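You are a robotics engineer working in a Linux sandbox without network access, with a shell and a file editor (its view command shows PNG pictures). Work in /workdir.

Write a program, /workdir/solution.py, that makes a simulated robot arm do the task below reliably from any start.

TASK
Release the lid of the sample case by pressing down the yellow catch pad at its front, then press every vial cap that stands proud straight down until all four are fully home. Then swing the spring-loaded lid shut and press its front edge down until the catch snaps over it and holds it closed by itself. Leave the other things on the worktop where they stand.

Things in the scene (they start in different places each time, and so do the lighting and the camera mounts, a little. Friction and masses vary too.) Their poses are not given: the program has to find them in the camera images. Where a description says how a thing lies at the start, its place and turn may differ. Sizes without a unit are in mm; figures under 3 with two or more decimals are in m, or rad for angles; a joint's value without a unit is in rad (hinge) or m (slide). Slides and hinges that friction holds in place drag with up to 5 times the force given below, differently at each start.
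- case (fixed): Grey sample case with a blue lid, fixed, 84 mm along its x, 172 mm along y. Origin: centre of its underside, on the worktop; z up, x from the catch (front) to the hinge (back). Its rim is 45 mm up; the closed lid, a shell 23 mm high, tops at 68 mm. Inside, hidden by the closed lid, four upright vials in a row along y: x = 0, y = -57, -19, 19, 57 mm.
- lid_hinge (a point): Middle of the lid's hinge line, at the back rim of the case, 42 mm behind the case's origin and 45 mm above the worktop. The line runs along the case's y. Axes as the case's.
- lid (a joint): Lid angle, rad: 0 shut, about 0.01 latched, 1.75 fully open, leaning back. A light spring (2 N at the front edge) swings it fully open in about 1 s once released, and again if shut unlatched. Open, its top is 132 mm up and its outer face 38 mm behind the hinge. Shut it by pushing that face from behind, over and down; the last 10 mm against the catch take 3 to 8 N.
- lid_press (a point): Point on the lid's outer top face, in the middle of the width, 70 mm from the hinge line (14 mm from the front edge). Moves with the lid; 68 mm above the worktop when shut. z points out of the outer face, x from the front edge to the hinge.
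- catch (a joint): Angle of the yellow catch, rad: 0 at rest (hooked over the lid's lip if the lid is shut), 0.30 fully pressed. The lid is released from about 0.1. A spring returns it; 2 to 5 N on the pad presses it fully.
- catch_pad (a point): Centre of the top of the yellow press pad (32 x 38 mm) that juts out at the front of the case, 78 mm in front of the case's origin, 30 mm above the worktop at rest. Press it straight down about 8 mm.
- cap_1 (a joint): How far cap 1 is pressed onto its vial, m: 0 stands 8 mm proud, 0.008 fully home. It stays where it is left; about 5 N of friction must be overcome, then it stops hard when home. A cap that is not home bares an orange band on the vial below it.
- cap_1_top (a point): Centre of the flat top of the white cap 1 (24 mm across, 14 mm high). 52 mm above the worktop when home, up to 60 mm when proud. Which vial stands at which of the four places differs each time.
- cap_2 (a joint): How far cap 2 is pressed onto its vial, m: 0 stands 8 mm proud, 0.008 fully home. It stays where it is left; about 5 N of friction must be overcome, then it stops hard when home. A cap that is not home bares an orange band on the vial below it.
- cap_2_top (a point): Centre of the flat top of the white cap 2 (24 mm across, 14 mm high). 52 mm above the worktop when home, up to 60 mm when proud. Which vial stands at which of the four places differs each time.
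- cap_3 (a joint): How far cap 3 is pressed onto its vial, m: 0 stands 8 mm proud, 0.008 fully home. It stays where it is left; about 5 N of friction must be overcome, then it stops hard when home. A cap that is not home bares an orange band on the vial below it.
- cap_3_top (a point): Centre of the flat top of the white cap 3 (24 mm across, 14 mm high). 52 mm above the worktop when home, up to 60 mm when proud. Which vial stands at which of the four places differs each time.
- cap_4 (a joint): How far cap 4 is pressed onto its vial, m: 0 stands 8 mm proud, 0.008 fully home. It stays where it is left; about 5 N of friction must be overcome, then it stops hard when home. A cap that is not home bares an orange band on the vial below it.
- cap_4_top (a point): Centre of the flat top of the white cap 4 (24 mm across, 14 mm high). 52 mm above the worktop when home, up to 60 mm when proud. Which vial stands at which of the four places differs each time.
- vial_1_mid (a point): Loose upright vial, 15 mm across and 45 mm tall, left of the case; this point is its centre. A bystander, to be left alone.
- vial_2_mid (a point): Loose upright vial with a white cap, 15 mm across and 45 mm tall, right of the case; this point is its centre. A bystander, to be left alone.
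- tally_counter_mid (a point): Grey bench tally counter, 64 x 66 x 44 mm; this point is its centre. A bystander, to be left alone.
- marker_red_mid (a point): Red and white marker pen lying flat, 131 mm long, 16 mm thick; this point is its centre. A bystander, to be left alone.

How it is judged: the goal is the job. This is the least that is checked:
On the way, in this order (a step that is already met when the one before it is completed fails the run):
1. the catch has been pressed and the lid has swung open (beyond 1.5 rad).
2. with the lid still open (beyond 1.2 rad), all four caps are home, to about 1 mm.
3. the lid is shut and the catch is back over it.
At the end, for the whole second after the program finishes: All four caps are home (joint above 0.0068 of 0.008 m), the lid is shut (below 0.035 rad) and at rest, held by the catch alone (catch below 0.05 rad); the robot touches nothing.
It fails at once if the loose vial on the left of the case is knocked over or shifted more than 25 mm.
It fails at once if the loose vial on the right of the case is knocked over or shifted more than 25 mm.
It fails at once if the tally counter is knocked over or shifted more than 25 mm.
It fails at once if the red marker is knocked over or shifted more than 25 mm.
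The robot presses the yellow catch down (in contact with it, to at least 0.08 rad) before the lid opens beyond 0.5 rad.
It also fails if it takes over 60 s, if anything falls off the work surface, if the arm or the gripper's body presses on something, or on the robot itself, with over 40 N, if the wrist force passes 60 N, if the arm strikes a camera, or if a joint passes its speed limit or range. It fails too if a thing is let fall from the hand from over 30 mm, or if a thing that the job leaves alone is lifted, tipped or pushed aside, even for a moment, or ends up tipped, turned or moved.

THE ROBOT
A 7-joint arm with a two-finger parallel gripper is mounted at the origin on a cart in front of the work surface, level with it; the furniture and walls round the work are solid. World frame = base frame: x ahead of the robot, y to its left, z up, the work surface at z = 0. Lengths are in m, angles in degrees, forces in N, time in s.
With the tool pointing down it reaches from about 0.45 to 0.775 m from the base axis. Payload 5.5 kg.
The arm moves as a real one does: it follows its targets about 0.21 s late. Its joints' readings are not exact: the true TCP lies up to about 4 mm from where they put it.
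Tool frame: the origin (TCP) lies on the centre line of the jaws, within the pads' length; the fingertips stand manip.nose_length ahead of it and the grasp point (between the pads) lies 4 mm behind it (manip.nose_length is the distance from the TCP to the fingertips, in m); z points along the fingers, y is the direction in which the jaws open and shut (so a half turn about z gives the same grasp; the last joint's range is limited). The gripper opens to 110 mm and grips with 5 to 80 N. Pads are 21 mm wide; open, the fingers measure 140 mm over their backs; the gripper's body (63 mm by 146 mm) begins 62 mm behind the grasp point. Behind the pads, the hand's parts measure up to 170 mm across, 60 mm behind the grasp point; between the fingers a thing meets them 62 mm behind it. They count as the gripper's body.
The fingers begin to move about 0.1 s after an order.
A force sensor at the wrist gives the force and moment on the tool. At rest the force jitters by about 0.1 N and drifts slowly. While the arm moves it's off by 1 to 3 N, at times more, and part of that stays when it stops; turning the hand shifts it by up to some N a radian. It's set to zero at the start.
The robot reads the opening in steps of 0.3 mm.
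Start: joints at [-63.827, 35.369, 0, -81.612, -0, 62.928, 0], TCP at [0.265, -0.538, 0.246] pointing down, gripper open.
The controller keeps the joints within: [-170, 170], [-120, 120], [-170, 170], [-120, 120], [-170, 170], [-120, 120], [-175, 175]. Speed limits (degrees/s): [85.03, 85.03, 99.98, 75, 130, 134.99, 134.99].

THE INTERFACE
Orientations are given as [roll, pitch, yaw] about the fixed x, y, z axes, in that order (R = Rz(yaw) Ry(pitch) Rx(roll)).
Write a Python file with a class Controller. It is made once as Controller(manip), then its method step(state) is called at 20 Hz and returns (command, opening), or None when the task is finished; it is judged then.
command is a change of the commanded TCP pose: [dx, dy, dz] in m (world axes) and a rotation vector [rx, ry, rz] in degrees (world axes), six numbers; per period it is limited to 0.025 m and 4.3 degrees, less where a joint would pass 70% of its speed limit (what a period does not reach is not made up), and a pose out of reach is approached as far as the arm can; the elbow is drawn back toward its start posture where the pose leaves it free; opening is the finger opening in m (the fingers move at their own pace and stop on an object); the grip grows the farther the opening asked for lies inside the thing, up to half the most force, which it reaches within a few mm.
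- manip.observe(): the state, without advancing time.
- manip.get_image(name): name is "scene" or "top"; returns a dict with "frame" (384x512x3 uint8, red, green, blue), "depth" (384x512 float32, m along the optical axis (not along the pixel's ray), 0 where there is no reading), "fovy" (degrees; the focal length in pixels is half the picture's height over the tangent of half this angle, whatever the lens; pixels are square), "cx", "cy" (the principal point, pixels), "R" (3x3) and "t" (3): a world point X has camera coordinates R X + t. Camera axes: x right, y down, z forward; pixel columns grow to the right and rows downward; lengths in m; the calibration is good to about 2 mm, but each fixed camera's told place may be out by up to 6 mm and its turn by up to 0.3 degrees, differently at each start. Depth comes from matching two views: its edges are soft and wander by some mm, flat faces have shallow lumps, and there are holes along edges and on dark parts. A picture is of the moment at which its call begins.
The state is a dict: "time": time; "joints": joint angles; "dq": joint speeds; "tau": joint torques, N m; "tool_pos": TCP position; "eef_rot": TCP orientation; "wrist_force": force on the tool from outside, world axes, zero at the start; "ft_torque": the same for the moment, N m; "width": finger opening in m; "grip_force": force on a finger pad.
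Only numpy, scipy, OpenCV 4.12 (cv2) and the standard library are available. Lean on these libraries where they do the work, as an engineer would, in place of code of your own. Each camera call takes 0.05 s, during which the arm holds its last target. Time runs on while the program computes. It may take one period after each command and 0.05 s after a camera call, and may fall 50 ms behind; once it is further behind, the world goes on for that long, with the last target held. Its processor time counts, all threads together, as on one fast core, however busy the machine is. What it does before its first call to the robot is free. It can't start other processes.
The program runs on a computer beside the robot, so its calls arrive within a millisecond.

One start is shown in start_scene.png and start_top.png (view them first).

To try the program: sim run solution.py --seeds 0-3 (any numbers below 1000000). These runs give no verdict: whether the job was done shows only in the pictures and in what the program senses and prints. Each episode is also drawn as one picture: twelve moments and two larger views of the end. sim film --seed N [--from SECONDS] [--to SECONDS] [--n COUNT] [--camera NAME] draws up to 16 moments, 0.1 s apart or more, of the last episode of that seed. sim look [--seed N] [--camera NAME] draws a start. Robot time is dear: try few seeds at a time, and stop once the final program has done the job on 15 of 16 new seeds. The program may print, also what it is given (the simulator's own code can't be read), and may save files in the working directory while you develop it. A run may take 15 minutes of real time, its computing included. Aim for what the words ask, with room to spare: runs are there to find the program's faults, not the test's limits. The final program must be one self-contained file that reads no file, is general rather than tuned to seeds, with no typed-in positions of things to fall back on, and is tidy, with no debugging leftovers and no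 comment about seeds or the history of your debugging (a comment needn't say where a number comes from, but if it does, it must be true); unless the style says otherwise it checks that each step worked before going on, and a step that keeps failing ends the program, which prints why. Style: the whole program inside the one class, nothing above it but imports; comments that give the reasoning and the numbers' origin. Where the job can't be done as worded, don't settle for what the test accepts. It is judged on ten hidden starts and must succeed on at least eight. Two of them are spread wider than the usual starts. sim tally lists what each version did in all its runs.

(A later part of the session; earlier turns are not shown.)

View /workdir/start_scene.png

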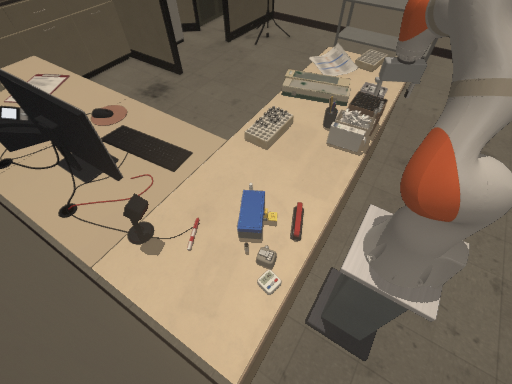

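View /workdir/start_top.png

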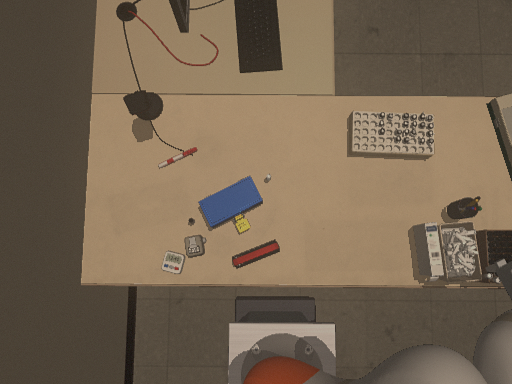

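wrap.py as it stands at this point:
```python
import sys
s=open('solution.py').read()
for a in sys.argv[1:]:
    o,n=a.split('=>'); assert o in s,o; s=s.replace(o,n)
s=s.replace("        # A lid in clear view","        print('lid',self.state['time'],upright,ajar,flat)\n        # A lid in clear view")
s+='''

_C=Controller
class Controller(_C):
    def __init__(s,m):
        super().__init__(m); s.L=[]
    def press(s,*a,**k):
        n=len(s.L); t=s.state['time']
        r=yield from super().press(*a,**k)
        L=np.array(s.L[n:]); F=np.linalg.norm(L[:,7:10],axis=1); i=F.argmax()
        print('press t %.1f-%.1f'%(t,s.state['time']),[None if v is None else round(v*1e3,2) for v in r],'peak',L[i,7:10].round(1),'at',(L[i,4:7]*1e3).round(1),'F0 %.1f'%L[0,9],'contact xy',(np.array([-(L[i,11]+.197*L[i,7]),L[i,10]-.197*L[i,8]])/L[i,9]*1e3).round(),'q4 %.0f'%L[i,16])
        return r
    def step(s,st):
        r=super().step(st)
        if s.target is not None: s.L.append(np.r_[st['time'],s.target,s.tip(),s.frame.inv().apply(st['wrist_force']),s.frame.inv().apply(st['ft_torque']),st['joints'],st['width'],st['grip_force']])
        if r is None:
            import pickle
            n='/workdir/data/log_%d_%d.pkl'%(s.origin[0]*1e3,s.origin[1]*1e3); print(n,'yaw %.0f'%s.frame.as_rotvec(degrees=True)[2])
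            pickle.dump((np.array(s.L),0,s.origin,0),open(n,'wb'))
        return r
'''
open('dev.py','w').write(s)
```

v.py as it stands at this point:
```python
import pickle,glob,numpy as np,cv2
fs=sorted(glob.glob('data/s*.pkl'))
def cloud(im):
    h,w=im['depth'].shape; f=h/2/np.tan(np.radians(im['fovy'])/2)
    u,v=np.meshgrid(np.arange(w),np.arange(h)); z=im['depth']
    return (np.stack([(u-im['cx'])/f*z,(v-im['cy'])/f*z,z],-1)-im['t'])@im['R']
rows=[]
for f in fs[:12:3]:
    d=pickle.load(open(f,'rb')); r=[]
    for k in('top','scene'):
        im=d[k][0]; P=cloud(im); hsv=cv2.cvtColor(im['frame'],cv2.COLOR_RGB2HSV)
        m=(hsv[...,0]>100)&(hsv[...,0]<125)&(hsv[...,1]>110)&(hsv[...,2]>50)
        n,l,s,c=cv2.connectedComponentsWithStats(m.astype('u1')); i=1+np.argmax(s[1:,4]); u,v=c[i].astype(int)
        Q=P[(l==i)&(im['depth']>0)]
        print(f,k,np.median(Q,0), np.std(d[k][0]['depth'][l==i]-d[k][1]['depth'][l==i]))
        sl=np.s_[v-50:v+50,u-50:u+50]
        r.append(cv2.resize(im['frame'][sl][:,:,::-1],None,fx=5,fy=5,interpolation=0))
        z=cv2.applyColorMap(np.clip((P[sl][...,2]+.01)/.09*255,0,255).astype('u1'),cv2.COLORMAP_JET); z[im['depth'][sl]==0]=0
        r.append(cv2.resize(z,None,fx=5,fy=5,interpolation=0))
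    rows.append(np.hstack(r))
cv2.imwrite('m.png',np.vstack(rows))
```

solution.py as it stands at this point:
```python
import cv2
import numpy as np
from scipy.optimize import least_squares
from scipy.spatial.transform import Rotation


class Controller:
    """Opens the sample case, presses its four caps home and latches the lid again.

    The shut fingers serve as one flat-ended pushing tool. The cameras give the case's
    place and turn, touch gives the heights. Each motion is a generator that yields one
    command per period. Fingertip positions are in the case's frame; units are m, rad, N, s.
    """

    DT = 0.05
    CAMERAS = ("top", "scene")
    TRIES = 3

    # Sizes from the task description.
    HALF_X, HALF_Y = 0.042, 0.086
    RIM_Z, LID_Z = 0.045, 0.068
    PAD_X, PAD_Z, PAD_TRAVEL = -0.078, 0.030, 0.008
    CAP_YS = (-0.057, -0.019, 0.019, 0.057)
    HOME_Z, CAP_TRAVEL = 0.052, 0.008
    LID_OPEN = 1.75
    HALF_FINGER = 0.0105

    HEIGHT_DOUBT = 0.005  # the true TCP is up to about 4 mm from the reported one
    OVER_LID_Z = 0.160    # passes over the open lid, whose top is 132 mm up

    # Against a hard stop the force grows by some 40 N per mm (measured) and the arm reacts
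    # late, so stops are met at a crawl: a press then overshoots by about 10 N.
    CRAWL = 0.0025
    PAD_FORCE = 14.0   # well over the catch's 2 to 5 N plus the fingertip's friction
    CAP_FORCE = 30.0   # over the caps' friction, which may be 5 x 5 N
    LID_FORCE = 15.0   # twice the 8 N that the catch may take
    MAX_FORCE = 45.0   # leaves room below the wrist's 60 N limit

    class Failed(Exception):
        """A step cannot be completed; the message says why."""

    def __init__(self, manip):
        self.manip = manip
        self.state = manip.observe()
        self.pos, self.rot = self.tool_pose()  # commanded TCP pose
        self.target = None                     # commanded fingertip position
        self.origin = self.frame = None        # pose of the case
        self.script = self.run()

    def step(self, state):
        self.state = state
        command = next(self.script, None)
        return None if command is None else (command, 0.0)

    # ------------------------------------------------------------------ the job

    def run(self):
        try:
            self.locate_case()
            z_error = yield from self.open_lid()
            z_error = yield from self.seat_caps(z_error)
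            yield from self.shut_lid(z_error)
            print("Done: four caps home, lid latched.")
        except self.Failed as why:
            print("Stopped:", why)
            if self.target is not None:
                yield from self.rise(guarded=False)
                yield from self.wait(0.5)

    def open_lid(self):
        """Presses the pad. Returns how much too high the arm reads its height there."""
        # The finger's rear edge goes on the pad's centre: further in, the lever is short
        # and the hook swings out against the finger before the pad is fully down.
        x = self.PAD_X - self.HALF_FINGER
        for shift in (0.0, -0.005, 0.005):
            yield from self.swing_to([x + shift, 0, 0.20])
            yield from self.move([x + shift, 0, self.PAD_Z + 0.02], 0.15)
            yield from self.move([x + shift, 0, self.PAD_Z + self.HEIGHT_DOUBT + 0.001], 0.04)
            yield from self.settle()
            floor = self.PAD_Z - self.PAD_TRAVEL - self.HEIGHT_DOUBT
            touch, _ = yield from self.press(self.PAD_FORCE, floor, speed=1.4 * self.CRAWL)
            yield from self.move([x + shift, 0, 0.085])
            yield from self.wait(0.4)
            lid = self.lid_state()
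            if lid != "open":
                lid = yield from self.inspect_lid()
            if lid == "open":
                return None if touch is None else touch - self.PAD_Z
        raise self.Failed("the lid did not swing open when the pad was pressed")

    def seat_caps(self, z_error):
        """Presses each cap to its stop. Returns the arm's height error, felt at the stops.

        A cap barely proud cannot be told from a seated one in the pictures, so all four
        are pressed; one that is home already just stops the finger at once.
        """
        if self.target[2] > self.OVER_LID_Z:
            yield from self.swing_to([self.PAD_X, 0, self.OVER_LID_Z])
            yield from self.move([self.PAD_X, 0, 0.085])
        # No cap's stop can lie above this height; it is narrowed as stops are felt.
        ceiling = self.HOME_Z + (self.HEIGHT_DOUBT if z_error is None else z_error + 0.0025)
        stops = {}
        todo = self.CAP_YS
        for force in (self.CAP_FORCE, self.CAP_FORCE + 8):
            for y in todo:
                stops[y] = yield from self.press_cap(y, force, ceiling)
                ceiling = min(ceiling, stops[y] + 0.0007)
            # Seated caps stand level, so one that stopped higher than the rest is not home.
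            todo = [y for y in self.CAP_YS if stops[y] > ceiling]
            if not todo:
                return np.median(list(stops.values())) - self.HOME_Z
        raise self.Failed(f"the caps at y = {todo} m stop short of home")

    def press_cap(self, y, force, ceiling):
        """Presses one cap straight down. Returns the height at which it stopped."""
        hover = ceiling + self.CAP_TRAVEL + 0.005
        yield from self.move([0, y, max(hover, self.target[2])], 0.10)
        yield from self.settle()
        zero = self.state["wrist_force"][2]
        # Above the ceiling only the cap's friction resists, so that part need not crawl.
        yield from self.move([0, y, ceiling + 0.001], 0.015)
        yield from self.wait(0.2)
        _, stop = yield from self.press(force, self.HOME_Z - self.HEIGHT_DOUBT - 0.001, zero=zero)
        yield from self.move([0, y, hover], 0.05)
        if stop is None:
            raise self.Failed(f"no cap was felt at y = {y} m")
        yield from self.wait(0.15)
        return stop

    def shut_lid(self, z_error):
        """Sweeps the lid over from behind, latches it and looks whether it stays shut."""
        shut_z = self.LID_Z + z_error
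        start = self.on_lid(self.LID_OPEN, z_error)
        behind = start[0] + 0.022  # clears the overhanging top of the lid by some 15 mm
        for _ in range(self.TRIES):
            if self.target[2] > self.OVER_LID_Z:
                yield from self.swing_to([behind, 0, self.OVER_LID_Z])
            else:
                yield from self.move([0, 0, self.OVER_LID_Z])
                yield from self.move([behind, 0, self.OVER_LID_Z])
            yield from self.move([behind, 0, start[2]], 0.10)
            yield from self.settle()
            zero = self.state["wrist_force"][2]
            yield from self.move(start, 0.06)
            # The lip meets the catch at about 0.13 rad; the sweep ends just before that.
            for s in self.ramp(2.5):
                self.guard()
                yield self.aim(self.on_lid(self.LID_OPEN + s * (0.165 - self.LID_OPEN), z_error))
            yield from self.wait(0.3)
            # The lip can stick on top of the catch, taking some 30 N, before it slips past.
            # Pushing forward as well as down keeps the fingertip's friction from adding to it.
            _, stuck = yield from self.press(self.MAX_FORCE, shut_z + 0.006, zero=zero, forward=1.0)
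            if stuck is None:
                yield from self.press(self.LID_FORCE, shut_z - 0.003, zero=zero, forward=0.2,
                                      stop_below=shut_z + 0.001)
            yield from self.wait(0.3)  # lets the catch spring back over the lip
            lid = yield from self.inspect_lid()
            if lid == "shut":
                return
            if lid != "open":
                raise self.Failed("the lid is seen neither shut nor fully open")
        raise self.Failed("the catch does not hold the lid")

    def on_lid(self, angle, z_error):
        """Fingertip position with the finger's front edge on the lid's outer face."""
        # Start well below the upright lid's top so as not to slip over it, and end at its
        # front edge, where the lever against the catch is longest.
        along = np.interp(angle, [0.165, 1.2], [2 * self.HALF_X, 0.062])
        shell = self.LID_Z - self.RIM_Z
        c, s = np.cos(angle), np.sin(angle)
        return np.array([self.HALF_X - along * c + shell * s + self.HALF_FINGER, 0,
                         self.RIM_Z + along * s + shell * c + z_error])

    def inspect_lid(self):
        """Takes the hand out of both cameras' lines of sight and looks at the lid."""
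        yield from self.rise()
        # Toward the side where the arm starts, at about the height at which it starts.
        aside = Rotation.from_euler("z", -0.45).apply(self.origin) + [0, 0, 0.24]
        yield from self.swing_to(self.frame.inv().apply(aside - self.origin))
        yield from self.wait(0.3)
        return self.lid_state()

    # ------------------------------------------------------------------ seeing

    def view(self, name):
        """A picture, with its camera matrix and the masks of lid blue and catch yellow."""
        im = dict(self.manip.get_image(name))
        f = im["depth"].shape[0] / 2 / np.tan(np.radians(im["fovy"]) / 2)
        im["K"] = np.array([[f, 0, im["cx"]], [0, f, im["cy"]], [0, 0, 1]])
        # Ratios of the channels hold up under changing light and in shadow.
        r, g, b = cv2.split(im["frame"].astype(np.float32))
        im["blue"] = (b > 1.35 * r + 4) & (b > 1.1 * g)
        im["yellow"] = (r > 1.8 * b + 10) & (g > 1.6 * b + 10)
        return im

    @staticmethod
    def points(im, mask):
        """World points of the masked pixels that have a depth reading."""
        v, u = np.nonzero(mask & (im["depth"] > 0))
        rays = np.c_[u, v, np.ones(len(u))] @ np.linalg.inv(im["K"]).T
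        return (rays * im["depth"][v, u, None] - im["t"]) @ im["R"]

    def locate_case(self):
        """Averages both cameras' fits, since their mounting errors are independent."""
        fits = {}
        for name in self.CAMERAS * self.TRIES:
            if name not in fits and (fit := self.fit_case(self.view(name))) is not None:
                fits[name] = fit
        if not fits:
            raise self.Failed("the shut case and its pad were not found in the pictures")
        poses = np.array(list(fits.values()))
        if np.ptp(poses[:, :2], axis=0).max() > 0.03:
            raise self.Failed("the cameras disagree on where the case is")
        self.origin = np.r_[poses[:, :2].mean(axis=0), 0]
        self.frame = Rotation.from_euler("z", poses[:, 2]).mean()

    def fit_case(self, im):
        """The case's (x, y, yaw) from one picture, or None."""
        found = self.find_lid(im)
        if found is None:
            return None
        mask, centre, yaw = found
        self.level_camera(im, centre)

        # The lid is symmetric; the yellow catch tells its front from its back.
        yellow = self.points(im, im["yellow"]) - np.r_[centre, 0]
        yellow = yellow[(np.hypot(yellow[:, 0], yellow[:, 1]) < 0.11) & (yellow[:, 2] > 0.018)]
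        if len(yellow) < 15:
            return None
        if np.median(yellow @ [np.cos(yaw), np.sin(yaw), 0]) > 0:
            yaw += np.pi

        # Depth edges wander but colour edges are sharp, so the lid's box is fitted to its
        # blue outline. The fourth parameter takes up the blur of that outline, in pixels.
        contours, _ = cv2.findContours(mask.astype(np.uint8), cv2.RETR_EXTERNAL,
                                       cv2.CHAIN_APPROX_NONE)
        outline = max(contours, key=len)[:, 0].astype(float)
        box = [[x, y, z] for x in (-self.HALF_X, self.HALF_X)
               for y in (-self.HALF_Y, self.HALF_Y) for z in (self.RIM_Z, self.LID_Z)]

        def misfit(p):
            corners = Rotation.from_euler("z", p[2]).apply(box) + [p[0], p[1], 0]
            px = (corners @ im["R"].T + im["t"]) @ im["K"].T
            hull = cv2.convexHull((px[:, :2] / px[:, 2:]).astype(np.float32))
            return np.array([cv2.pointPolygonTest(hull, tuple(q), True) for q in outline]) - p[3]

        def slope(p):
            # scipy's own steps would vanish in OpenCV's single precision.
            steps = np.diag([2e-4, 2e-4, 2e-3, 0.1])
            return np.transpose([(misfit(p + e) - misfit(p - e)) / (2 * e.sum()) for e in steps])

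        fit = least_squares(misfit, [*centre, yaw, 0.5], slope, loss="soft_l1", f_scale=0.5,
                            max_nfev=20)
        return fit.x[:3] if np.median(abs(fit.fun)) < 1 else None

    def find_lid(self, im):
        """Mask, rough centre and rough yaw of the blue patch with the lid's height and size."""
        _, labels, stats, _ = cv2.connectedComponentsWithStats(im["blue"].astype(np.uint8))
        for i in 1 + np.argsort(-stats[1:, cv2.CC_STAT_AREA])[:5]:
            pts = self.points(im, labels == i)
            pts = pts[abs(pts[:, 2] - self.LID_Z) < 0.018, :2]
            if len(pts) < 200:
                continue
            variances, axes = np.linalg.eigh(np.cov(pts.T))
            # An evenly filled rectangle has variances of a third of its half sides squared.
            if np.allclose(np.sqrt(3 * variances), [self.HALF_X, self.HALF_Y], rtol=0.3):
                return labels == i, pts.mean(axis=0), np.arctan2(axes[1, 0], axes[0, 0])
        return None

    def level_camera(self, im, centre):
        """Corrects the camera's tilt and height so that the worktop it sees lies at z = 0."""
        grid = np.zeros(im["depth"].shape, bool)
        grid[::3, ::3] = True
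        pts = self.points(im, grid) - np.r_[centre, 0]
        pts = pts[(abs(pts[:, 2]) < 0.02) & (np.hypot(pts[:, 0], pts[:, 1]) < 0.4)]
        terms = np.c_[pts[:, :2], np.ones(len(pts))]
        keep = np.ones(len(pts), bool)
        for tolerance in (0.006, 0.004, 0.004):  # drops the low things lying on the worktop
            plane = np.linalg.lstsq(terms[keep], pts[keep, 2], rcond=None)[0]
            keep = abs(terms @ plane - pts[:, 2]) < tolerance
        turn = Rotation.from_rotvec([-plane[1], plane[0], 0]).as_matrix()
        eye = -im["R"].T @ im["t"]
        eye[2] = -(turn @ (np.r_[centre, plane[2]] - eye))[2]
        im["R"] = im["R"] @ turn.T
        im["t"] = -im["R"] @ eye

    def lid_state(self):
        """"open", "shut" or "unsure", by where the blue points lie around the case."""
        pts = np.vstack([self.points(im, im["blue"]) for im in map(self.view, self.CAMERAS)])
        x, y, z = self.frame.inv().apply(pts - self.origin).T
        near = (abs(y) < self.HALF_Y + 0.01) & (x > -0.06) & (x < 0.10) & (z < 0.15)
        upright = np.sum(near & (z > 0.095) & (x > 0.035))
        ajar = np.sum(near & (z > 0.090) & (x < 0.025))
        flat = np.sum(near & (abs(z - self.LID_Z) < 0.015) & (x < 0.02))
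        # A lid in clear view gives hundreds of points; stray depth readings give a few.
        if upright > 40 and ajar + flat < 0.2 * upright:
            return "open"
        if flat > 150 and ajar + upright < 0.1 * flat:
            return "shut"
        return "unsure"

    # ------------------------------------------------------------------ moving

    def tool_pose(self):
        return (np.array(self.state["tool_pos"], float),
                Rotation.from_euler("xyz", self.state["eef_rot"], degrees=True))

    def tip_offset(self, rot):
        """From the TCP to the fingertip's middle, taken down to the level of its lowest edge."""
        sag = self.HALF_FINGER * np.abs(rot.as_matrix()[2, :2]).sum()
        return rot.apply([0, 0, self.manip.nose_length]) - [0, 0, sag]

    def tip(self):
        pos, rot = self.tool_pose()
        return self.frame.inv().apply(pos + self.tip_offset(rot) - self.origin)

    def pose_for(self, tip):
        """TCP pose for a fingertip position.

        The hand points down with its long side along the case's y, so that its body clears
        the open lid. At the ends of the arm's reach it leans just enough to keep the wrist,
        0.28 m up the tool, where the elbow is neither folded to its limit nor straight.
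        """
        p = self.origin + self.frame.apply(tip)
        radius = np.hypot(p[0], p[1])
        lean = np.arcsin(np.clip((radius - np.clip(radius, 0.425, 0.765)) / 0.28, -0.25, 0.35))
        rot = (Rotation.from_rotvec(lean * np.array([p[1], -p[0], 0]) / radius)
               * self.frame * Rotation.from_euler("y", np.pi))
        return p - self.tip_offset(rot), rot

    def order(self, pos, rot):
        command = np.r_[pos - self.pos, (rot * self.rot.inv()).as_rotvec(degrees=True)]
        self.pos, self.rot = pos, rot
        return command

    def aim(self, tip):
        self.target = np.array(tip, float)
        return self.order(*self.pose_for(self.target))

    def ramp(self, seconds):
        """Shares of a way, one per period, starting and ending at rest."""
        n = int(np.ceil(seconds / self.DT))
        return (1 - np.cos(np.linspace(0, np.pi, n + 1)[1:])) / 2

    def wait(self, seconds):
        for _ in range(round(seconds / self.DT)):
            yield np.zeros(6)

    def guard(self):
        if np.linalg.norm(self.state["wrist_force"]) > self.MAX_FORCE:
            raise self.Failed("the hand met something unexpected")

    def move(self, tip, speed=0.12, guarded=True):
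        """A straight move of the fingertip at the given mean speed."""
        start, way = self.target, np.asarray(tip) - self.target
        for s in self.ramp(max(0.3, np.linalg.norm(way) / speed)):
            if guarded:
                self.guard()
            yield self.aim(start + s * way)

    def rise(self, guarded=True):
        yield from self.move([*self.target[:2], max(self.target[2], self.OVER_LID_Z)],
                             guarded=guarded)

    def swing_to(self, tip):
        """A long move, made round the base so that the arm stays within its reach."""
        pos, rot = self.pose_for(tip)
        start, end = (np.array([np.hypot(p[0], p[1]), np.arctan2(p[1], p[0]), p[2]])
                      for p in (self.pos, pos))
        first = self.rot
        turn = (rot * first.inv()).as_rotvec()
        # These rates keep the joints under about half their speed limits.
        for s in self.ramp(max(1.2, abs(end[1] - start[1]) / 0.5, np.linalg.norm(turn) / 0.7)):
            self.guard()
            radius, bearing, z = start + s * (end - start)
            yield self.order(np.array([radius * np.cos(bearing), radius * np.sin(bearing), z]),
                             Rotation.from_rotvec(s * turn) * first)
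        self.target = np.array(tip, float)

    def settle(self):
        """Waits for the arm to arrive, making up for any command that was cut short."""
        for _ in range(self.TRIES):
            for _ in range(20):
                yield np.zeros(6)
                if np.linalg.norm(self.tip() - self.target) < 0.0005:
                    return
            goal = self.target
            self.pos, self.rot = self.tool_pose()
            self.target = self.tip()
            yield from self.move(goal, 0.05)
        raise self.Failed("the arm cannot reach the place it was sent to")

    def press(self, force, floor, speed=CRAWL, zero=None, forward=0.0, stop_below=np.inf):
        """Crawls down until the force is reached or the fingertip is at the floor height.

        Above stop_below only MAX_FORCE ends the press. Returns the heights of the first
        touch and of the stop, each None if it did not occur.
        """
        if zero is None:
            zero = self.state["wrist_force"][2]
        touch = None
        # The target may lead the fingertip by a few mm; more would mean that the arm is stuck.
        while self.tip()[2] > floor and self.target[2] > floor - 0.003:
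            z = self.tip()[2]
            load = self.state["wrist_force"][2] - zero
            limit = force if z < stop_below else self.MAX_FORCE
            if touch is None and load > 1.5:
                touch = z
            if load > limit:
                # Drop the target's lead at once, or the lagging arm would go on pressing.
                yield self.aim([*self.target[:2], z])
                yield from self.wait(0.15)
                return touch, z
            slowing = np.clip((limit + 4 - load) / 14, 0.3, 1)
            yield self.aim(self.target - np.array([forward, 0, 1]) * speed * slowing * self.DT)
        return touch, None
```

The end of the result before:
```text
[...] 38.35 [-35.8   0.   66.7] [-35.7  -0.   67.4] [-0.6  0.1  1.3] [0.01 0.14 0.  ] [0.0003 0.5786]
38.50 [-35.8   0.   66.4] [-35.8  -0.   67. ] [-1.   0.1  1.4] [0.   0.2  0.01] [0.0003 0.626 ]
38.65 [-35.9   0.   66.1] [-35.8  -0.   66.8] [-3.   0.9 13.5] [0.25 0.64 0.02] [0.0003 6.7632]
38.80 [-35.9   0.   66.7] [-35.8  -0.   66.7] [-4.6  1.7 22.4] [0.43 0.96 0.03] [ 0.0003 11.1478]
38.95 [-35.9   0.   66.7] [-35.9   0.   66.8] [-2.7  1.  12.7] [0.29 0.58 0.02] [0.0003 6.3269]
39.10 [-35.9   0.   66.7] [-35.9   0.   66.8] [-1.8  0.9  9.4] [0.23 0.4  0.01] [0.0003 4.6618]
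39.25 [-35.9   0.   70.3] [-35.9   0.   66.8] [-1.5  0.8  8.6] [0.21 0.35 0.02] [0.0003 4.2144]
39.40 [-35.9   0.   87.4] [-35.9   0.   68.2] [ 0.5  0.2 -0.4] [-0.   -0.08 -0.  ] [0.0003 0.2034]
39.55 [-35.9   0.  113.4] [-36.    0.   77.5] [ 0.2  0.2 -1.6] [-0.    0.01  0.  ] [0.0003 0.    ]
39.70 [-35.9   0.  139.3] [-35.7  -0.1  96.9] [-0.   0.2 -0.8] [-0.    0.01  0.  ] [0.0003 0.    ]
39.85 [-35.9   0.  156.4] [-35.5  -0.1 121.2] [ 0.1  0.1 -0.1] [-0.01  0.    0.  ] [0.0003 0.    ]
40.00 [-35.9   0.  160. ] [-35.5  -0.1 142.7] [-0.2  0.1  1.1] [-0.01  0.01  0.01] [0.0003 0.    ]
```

```bash
cd /workdir; sed -i 's/taking some 30 N, before it slips past\./taking well over 8 N, before it slips past./' solution.py
echo LEAN; python3 wrap.py 'np.clip(radius, 0.425, 0.765)=>np.clip(radius, 0.465, 0.665)'; sim run dev.py --seeds 2,9 | sed 's/np.float64//g'
echo RETRY+ERR; python3 wrap.py 'if stuck is None:=>if stuck is None and self.state["time"]>45:' 'shut_z + 0.006, zero=>shut_z + (0.006 if self.state["time"]>45 else .012), zero' 'self.origin = np.r_[poses[:, :2].mean(axis=0), 0]=>self.origin = np.r_[poses[:, :2].mean(axis=0)+[.006,.006], 0]'; sim run dev.py --seeds 0 | sed 's/np.float64//g'
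python3 - <<'E'
import pickle,glob,numpy as np
from solution import Controller as C
d=pickle.load(open(sorted(glob.glob('data/s*.pkl'))[0],'rb'))
for k in ('top','scene'):
    im=d[k][0]; f=192/np.tan(np.radians(im['fovy'])/2); im['K']=np.array([[f,0,im['cx']],[0,f,im['cy']],[0,0,1]])
    P=C.points(im,im['depth']>0); r=np.hypot(P[:,0],P[:,1]); b=np.arctan2(P[:,1],P[:,0])
    for lo in np.arange(-1,.6,.2):
        m=(r>.36)&(r<.85)&(b>lo)&(b<lo+.2)&(P[:,2]<.24); print(k,'%.1f'%lo,P[m][P[m,2].argmax()].round(3))
E
```

```text
LEAN
seed 2: ran (43.05 s)
  peaks (forces smoothed over 0.04 s; joint_speed as a share of its limit): {'wrist_N': 37.7, 'joint_speed': 0.4}
  printed:
    press t 3.7-8.7 [(29.04), (20.22)] peak [ 0.2  1.1 20.3] at [-88.2  -0.   20.1] F0 0.1 contact xy [-14.  -2.] q4 -110
    lid 9.65 355 0 0
    press t 13.5-15.7 [(54.86), (50.57)] peak [-8.6  3.9 37. ] at [  0.  -57.   50.5] F0 7.1 contact xy [-5.  3.] q4 -102
    press t 18.2-19.5 [(50.96), (50.63)] peak [-8.3  3.1 36.4] at [  0.1 -19.   50.6] F0 0.4 contact xy [-4.  3.] q4 -105
    press t 21.8-23.1 [(52.85), (50.63)] peak [-8.8  2.  37.8] at [ 0.  19.  50.6] F0 8.9 contact xy [-4.  3.] q4 -107
    press t 25.4-26.6 [(52.89), (50.69)] peak [-8.2  1.2 35.5] at [ 0.  57.  50.6] F0 11.8 contact xy [-4.  2.] q4 -108
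    press t 33.1-36.5 [(77.31), None] peak [ 6.8  2.4 16.6] at [-29.7  -0.1  76.4] F0 0.7 contact xy [-3.  1.] q4 -111
    press t 36.5-39.0 [(72.5), (66.57)] peak [-5.2  1.6 21.9] at [-36.   -0.   66.5] F0 2.1 contact xy [ 4. -1.] q4 -111
    lid 41.65 0 0 1511
    Done: four caps home, lid latched.
    /workdir/data/log_488_-80.pkl yaw 8
seed 9: ran (43.75 s)
  peaks (forces smoothed over 0.04 s; joint_speed as a share of its limit): {'wrist_N': 35.61, 'joint_speed': 0.42}
  printed:
    press t 3.9-8.8 [(28.84), (20.66)] peak [-3.5 -0.3 18.5] at [-88.2  -0.   20.6] F0 -0.2 contact xy [14. -1.] q4 -96
    lid 9.7 505 0 0
    press t 13.6-15.9 [(50.65), (50.34)] peak [-11.4   0.9  34.6] at [  0.1 -57.   50.3] F0 -0.1 contact xy [-6.  2.] q4 -78
    press t 18.4-19.9 [(52.65), (50.34)] peak [-11.1  -0.   33.4] at [  0.1 -19.   50.3] F0 9.2 contact xy [-6.  1.] q4 -79
    press t 22.1-23.6 [(52.78), (50.35)] peak [-11.3  -0.9  33.6] at [ 0.1 19.  50.3] F0 11.3 contact xy [-5. -0.] q4 -78
    press t 25.9-27.2 [(52.8), (50.35)] peak [-11.2  -1.6  33.4] at [ 0.1 57.  50.3] F0 11.8 contact xy [-5.  0.] q4 -78
    press t 33.9-37.1 [(76.94), None] peak [ 9.5 -0.4 25.9] at [-29.9  -0.   76. ] F0 0.7 contact xy [-5.  2.] q4 -85
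    press t 37.1-39.8 [(72.24), (66.47)] peak [-5.6 -0.3 18.9] at [-35.9   0.   66.4] F0 2.4 contact xy [-4.  7.] q4 -86
    lid 42.35 0 0 1570
    Done: four caps home, lid latched.
    /workdir/data/log_628_-81.pkl yaw -8
seed 2 drawn, picture: /workdir/pics/film_29_2.png
seed 9 drawn, picture: /workdir/pics/film_29_9.png
2 run
RETRY+ERR
seed 0: stopped at 60.00 s: out of time (60.0 s)
  peaks (forces smoothed over 0.04 s; joint_speed as a share of its limit): {'wrist_N': 36.69, 'joint_speed': 0.43}
  printed:
    press t 4.5-8.8 [(29.03), (23.3)] peak [-5.2 -2.2 20.4] at [-88.5   0.   23.2] F0 -0.1 contact xy [16. -2.] q4 -111
    lid 9.7 506 2 0
    press t 13.6-15.8 [(50.95), (50.56)] peak [-7.9 -3.1 35.1] at [  0.1 -57.   50.5] F0 0.1 contact xy [-6. -2.] q4 -102
    press t 18.3-19.6 [(52.84), (50.5)] peak [-8.3 -3.9 36.7] at [  0.1 -19.   50.5] F0 12.0 contact xy [-5. -4.] q4 -99
    press t 22.0-23.4 [(52.85), (50.47)] peak [-8.  -4.8 36. ] at [ 0.1 19.  50.4] F0 12.2 contact xy [-5. -5.] q4 -96
    press t 25.7-27.1 [(52.83), (50.44)] peak [-8.  -5.2 34.6] at [ 0.1 57.  50.4] F0 12.2 contact xy [-5. -4.] q4 -93
    press t 33.6-34.5 [None, None] peak [ 0.8 -0.1  1. ] at [-26.9   0.   79.6] F0 0.9 contact xy [1. 6.] q4 -102
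    lid 37.0 540 0 0
    press t 42.5-43.4 [None, None] peak [ 0.7 -0.1  1.1] at [-27.8   0.   78.6] F0 1.1 contact xy [12. 11.] q4 -102
    lid 45.9 534 0 0
    press t 51.5-54.8 [(76.17), None] peak [ 7.1 -2.9 16.4] at [-30.7   0.1  75.4] F0 0.8 contact xy [-3. -3.] q4 -103
    press t 54.8-57.3 [(72.37), (66.62)] peak [-5.1 -2.2 21.7] at [-35.9   0.   66.6] F0 2.8 contact xy [-4. -1.] q4 -104
seed 0 drawn, picture: /workdir/pics/film_30_0.png
1 run
top -1.0 [ 0.503 -0.53   0.147]
top -0.8 [ 0.408 -0.416  0.101]
top -0.6 [ 0.698 -0.449  0.055]
top -0.4 [ 0.727 -0.303  0.054]
top -0.2 [ 0.555 -0.014  0.068]
top -0.0 [0.574 0.019 0.07 ]
top 0.2 [0.548 0.112 0.072]
top 0.4 [0.757 0.382 0.205]
scene -1.0 [ 0.334 -0.52   0.239]
scene -0.8 [ 0.508 -0.523  0.156]
scene -0.6 [ 0.725 -0.385  0.066]
scene -0.4 [ 0.733 -0.301  0.06 ]
scene -0.2 [ 0.544 -0.016  0.077]
scene -0.0 [0.529 0.001 0.077]
scene 0.2 [0.525 0.123 0.077]
scene 0.4 [0.749 0.401 0.205]
```

```bash
cd /workdir; python3 - <<'E'
s=open('solution.py').read()
for o,n in [('""""open", "shut" or "unsure", by where the blue points lie around the case."""','"""Tells open, shut or unsure from where the blue points lie around the case."""'),
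("overshoots by about 10 N","overshoots by up to about 10 N"),("the hook swings out against","the hook can swing against")]:
    assert o in s; s=s.replace(o,n)
open('solution.py','w').write(s)
E
sim run solution.py --seeds 100-107
```

```text
seed 100: ran (43.75 s)
  peaks (forces smoothed over 0.04 s; joint_speed as a share of its limit): {'wrist_N': 35.47, 'joint_speed': 0.5}
  printed:
    Done: four caps home, lid latched.
seed 101: ran (42.75 s)
  peaks (forces smoothed over 0.04 s; joint_speed as a share of its limit): {'wrist_N': 35.76, 'joint_speed': 0.43}
  printed:
    Done: four caps home, lid latched.
seed 102: ran (43.05 s)
  peaks (forces smoothed over 0.04 s; joint_speed as a share of its limit): {'wrist_N': 36.49, 'joint_speed': 0.45}
  printed:
    Done: four caps home, lid latched.
seed 103: ran (44.1 s)
  peaks (forces smoothed over 0.04 s; joint_speed as a share of its limit): {'wrist_N': 35.89, 'joint_speed': 0.57}
  printed:
    Done: four caps home, lid latched.
seed 104: ran (44.05 s)
  peaks (forces smoothed over 0.04 s; joint_speed as a share of its limit): {'wrist_N': 36.81, 'joint_speed': 0.46}
  printed:
    Done: four caps home, lid latched.
seed 105: ran (43.85 s)
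  peaks (forces smoothed over 0.04 s; joint_speed as a share of its limit): {'wrist_N': 35.46, 'joint_speed': 0.5}
  printed:
    Done: four caps home, lid latched.
seed 106: ran (43.3 s)
  peaks (forces smoothed over 0.04 s; joint_speed as a share of its limit): {'wrist_N': 36.47, 'joint_speed': 0.46}
  printed:
    Done: four caps home, lid latched.
seed 107: ran (43.55 s)
  peaks (forces smoothed over 0.04 s; joint_speed as a share of its limit): {'wrist_N': 37.32, 'joint_speed': 0.4}
  printed:
    Done: four caps home, lid latched.
seed 100 drawn, picture: /workdir/pics/film_38_100.png
seed 101 drawn, picture: /workdir/pics/film_38_101.png
seed 102 drawn, picture: /workdir/pics/film_38_102.png
seed 103 drawn, picture: /workdir/pics/film_38_103.png
seed 104 drawn, picture: /workdir/pics/film_38_104.png
seed 105 drawn, picture: /workdir/pics/film_38_105.png
seed 106 drawn, picture: /workdir/pics/film_38_106.png
seed 107 drawn, picture: /workdir/pics/film_38_107.png
8 run
```

```bash
cd /workdir; sim run solution.py --seeds 108-115 | grep -v -e printed -e drawn; python3 - <<'E'
import cv2,glob,numpy as np
for name,seeds in(('m.png',range(100,108)),('m2.png',range(108,116))):
    T=[]
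    for s in seeds:
        a=cv2.imread(glob.glob('pics/film_*_%d.png'%s)[0])
        c=lambda r,k:cv2.resize(a[r*225+60:r*225+180,k*300+90:k*300+210],(240,240),interpolation=cv2.INTER_CUBIC)
        T.append(np.hstack([c(0,0),c(2,3),a[675+140:675+380,150:450]]))
        cv2.putText(T[-1],str(s),(5,20),0,.7,(0,0,255),2)
    cv2.imwrite(name,np.vstack([np.hstack(T[i:i+2]) for i in range(0,8,2)]))
E
sim film --seed 103 --from 26 --to 31 --n 4 --camera top; sim tally
```

View /workdir/m.png

View /workdir/m2.png

```text
seed 108: ran (43.8 s)
  peaks (forces smoothed over 0.04 s; joint_speed as a share of its limit): {'wrist_N': 35.97, 'joint_speed': 0.49}
    Done: four caps home, lid latched.
seed 109: ran (44.3 s)
  peaks (forces smoothed over 0.04 s; joint_speed as a share of its limit): {'wrist_N': 34.91, 'joint_speed': 0.59}
    Done: four caps home, lid latched.
seed 110: ran (44.25 s)
  peaks (forces smoothed over 0.04 s; joint_speed as a share of its limit): {'wrist_N': 36.64, 'joint_speed': 0.47}
    Done: four caps home, lid latched.
seed 111: ran (43.6 s)
  peaks (forces smoothed over 0.04 s; joint_speed as a share of its limit): {'wrist_N': 36.02, 'joint_speed': 0.42}
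    Done: four caps home, lid latched.
seed 112: ran (44.25 s)
  peaks (forces smoothed over 0.04 s; joint_speed as a share of its limit): {'wrist_N': 35.25, 'joint_speed': 0.48}
    Done: four caps home, lid latched.
seed 113: ran (43.45 s)
  peaks (forces smoothed over 0.04 s; joint_speed as a share of its limit): {'wrist_N': 37.17, 'joint_speed': 0.44}
    Done: four caps home, lid latched.
seed 114: ran (43.55 s)
  peaks (forces smoothed over 0.04 s; joint_speed as a share of its limit): {'wrist_N': 35.51, 'joint_speed': 0.48}
    Done: four caps home, lid latched.
seed 115: ran (43.35 s)
  peaks (forces smoothed over 0.04 s; joint_speed as a share of its limit): {'wrist_N': 37.04, 'joint_speed': 0.44}
    Done: four caps home, lid latched.
8 run
picture: /workdir/pics/part_1_103.png
version 1, cap.py: 8 runs, on seeds 0-7; peak wrist force 0 N, highest fall 0 mm, largest shift of a thing to be left alone 0 mm
version 2, cap.py: 12 runs, on seeds 0-11; peak wrist force 0 N, highest fall 0 mm, largest shift of a thing to be left alone 0 mm
version 3, dev.py: 1 runs, on seeds 0; peak wrist force 61 N, highest fall 0 mm, largest shift of a thing to be left alone 0 mm
version 4, dev.py: 1 runs, on seeds 0; peak wrist force 32 N, highest fall 0 mm, largest shift of a thing to be left alone 0 mm
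version 5, exp.py: 1 runs, on seeds 0; peak wrist force 43 N, highest fall 0 mm, largest shift of a thing to be left alone 0 mm
version 6, dev.py: 4 runs, on seeds 0-3; peak wrist force 39 N, highest fall 0 mm, largest shift of a thing to be left alone 0 mm
version 7, dev.py: 2 runs, on seeds 2,9; peak wrist force 38 N, highest fall 0 mm, largest shift of a thing to be left alone 0 mm
version 8, dev.py: 1 runs, on seeds 0; peak wrist force 37 N, highest fall 0 mm, largest shift of a thing to be left alone 0 mm
version 9, solution.py as it stands: 16 runs, on seeds 100-115; peak wrist force 37 N, highest fall 0 mm, largest shift of a thing to be left alone 0 mm
```

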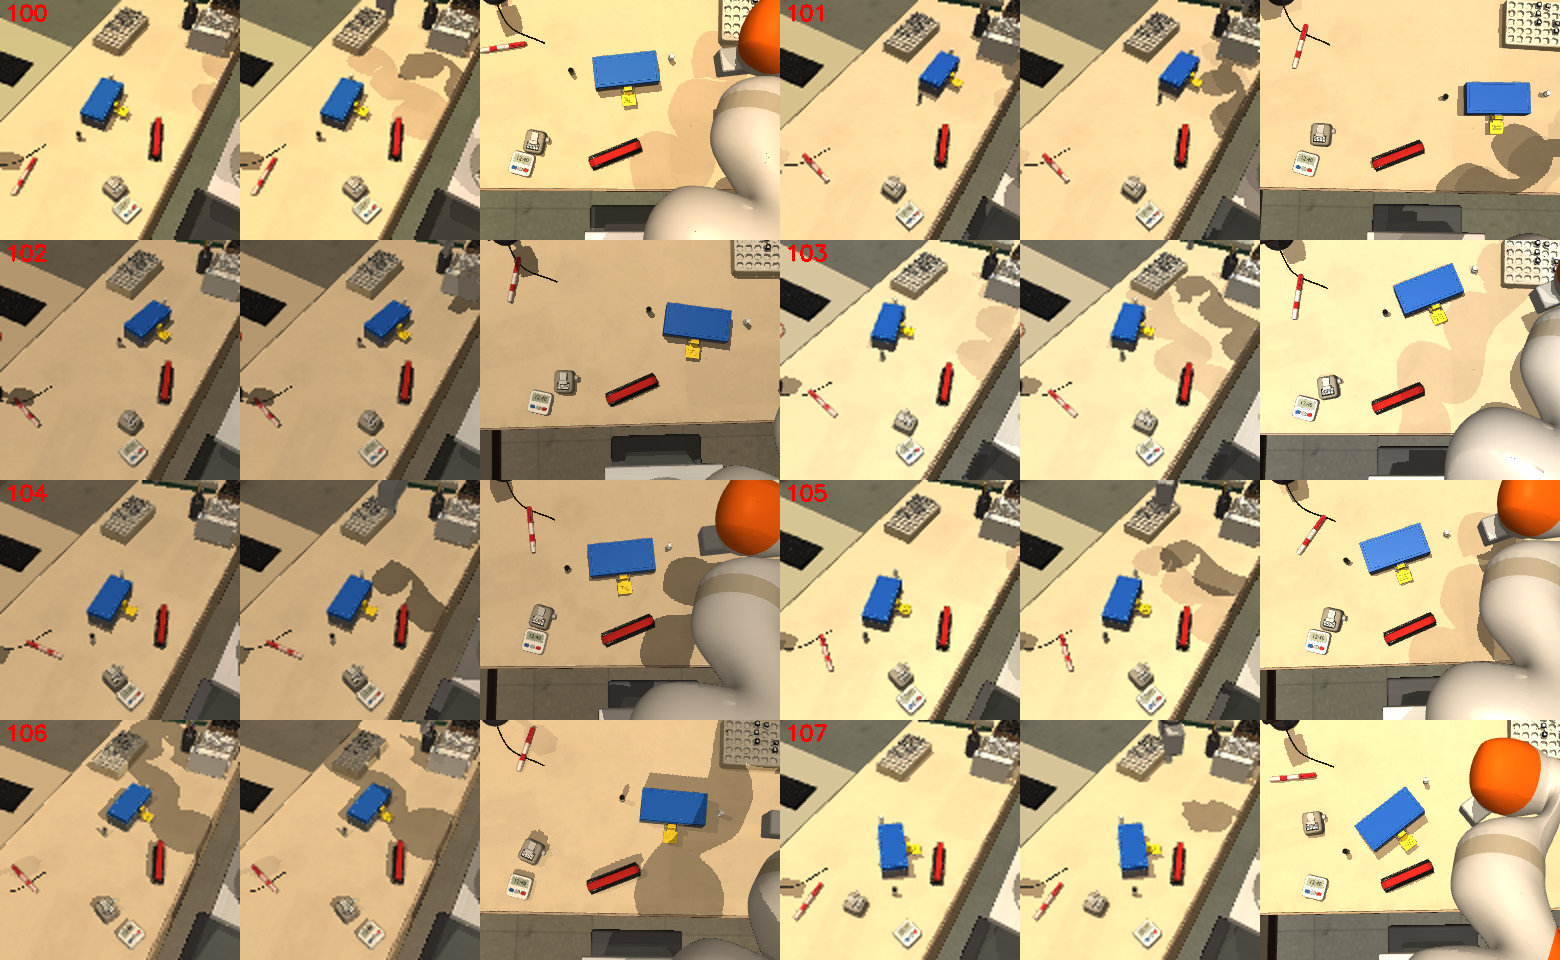

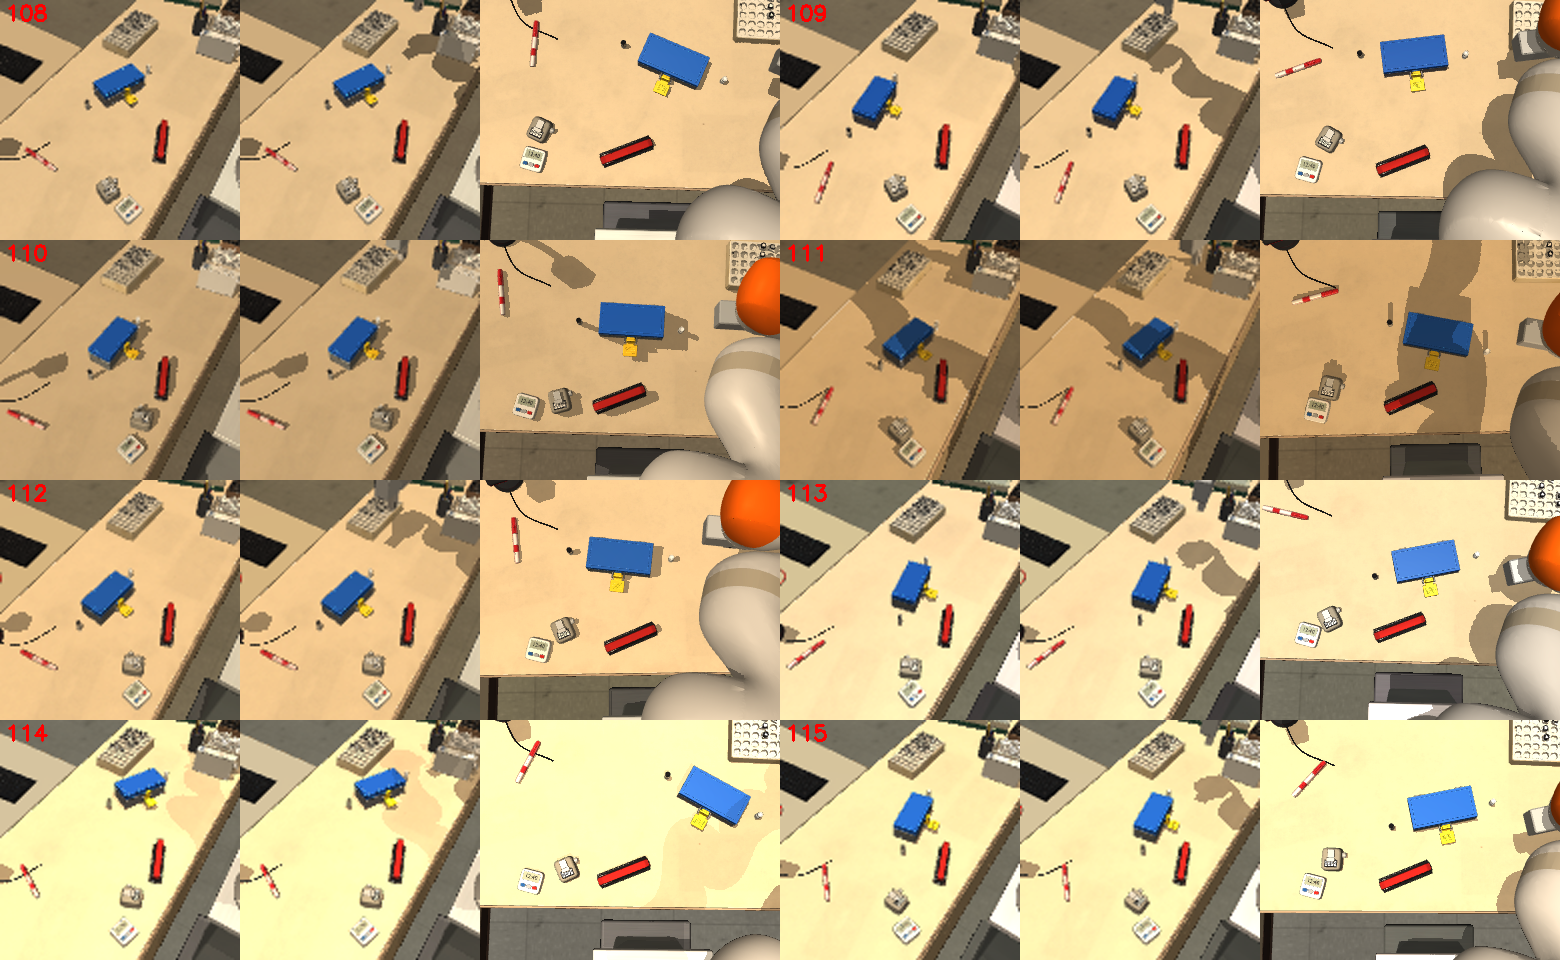

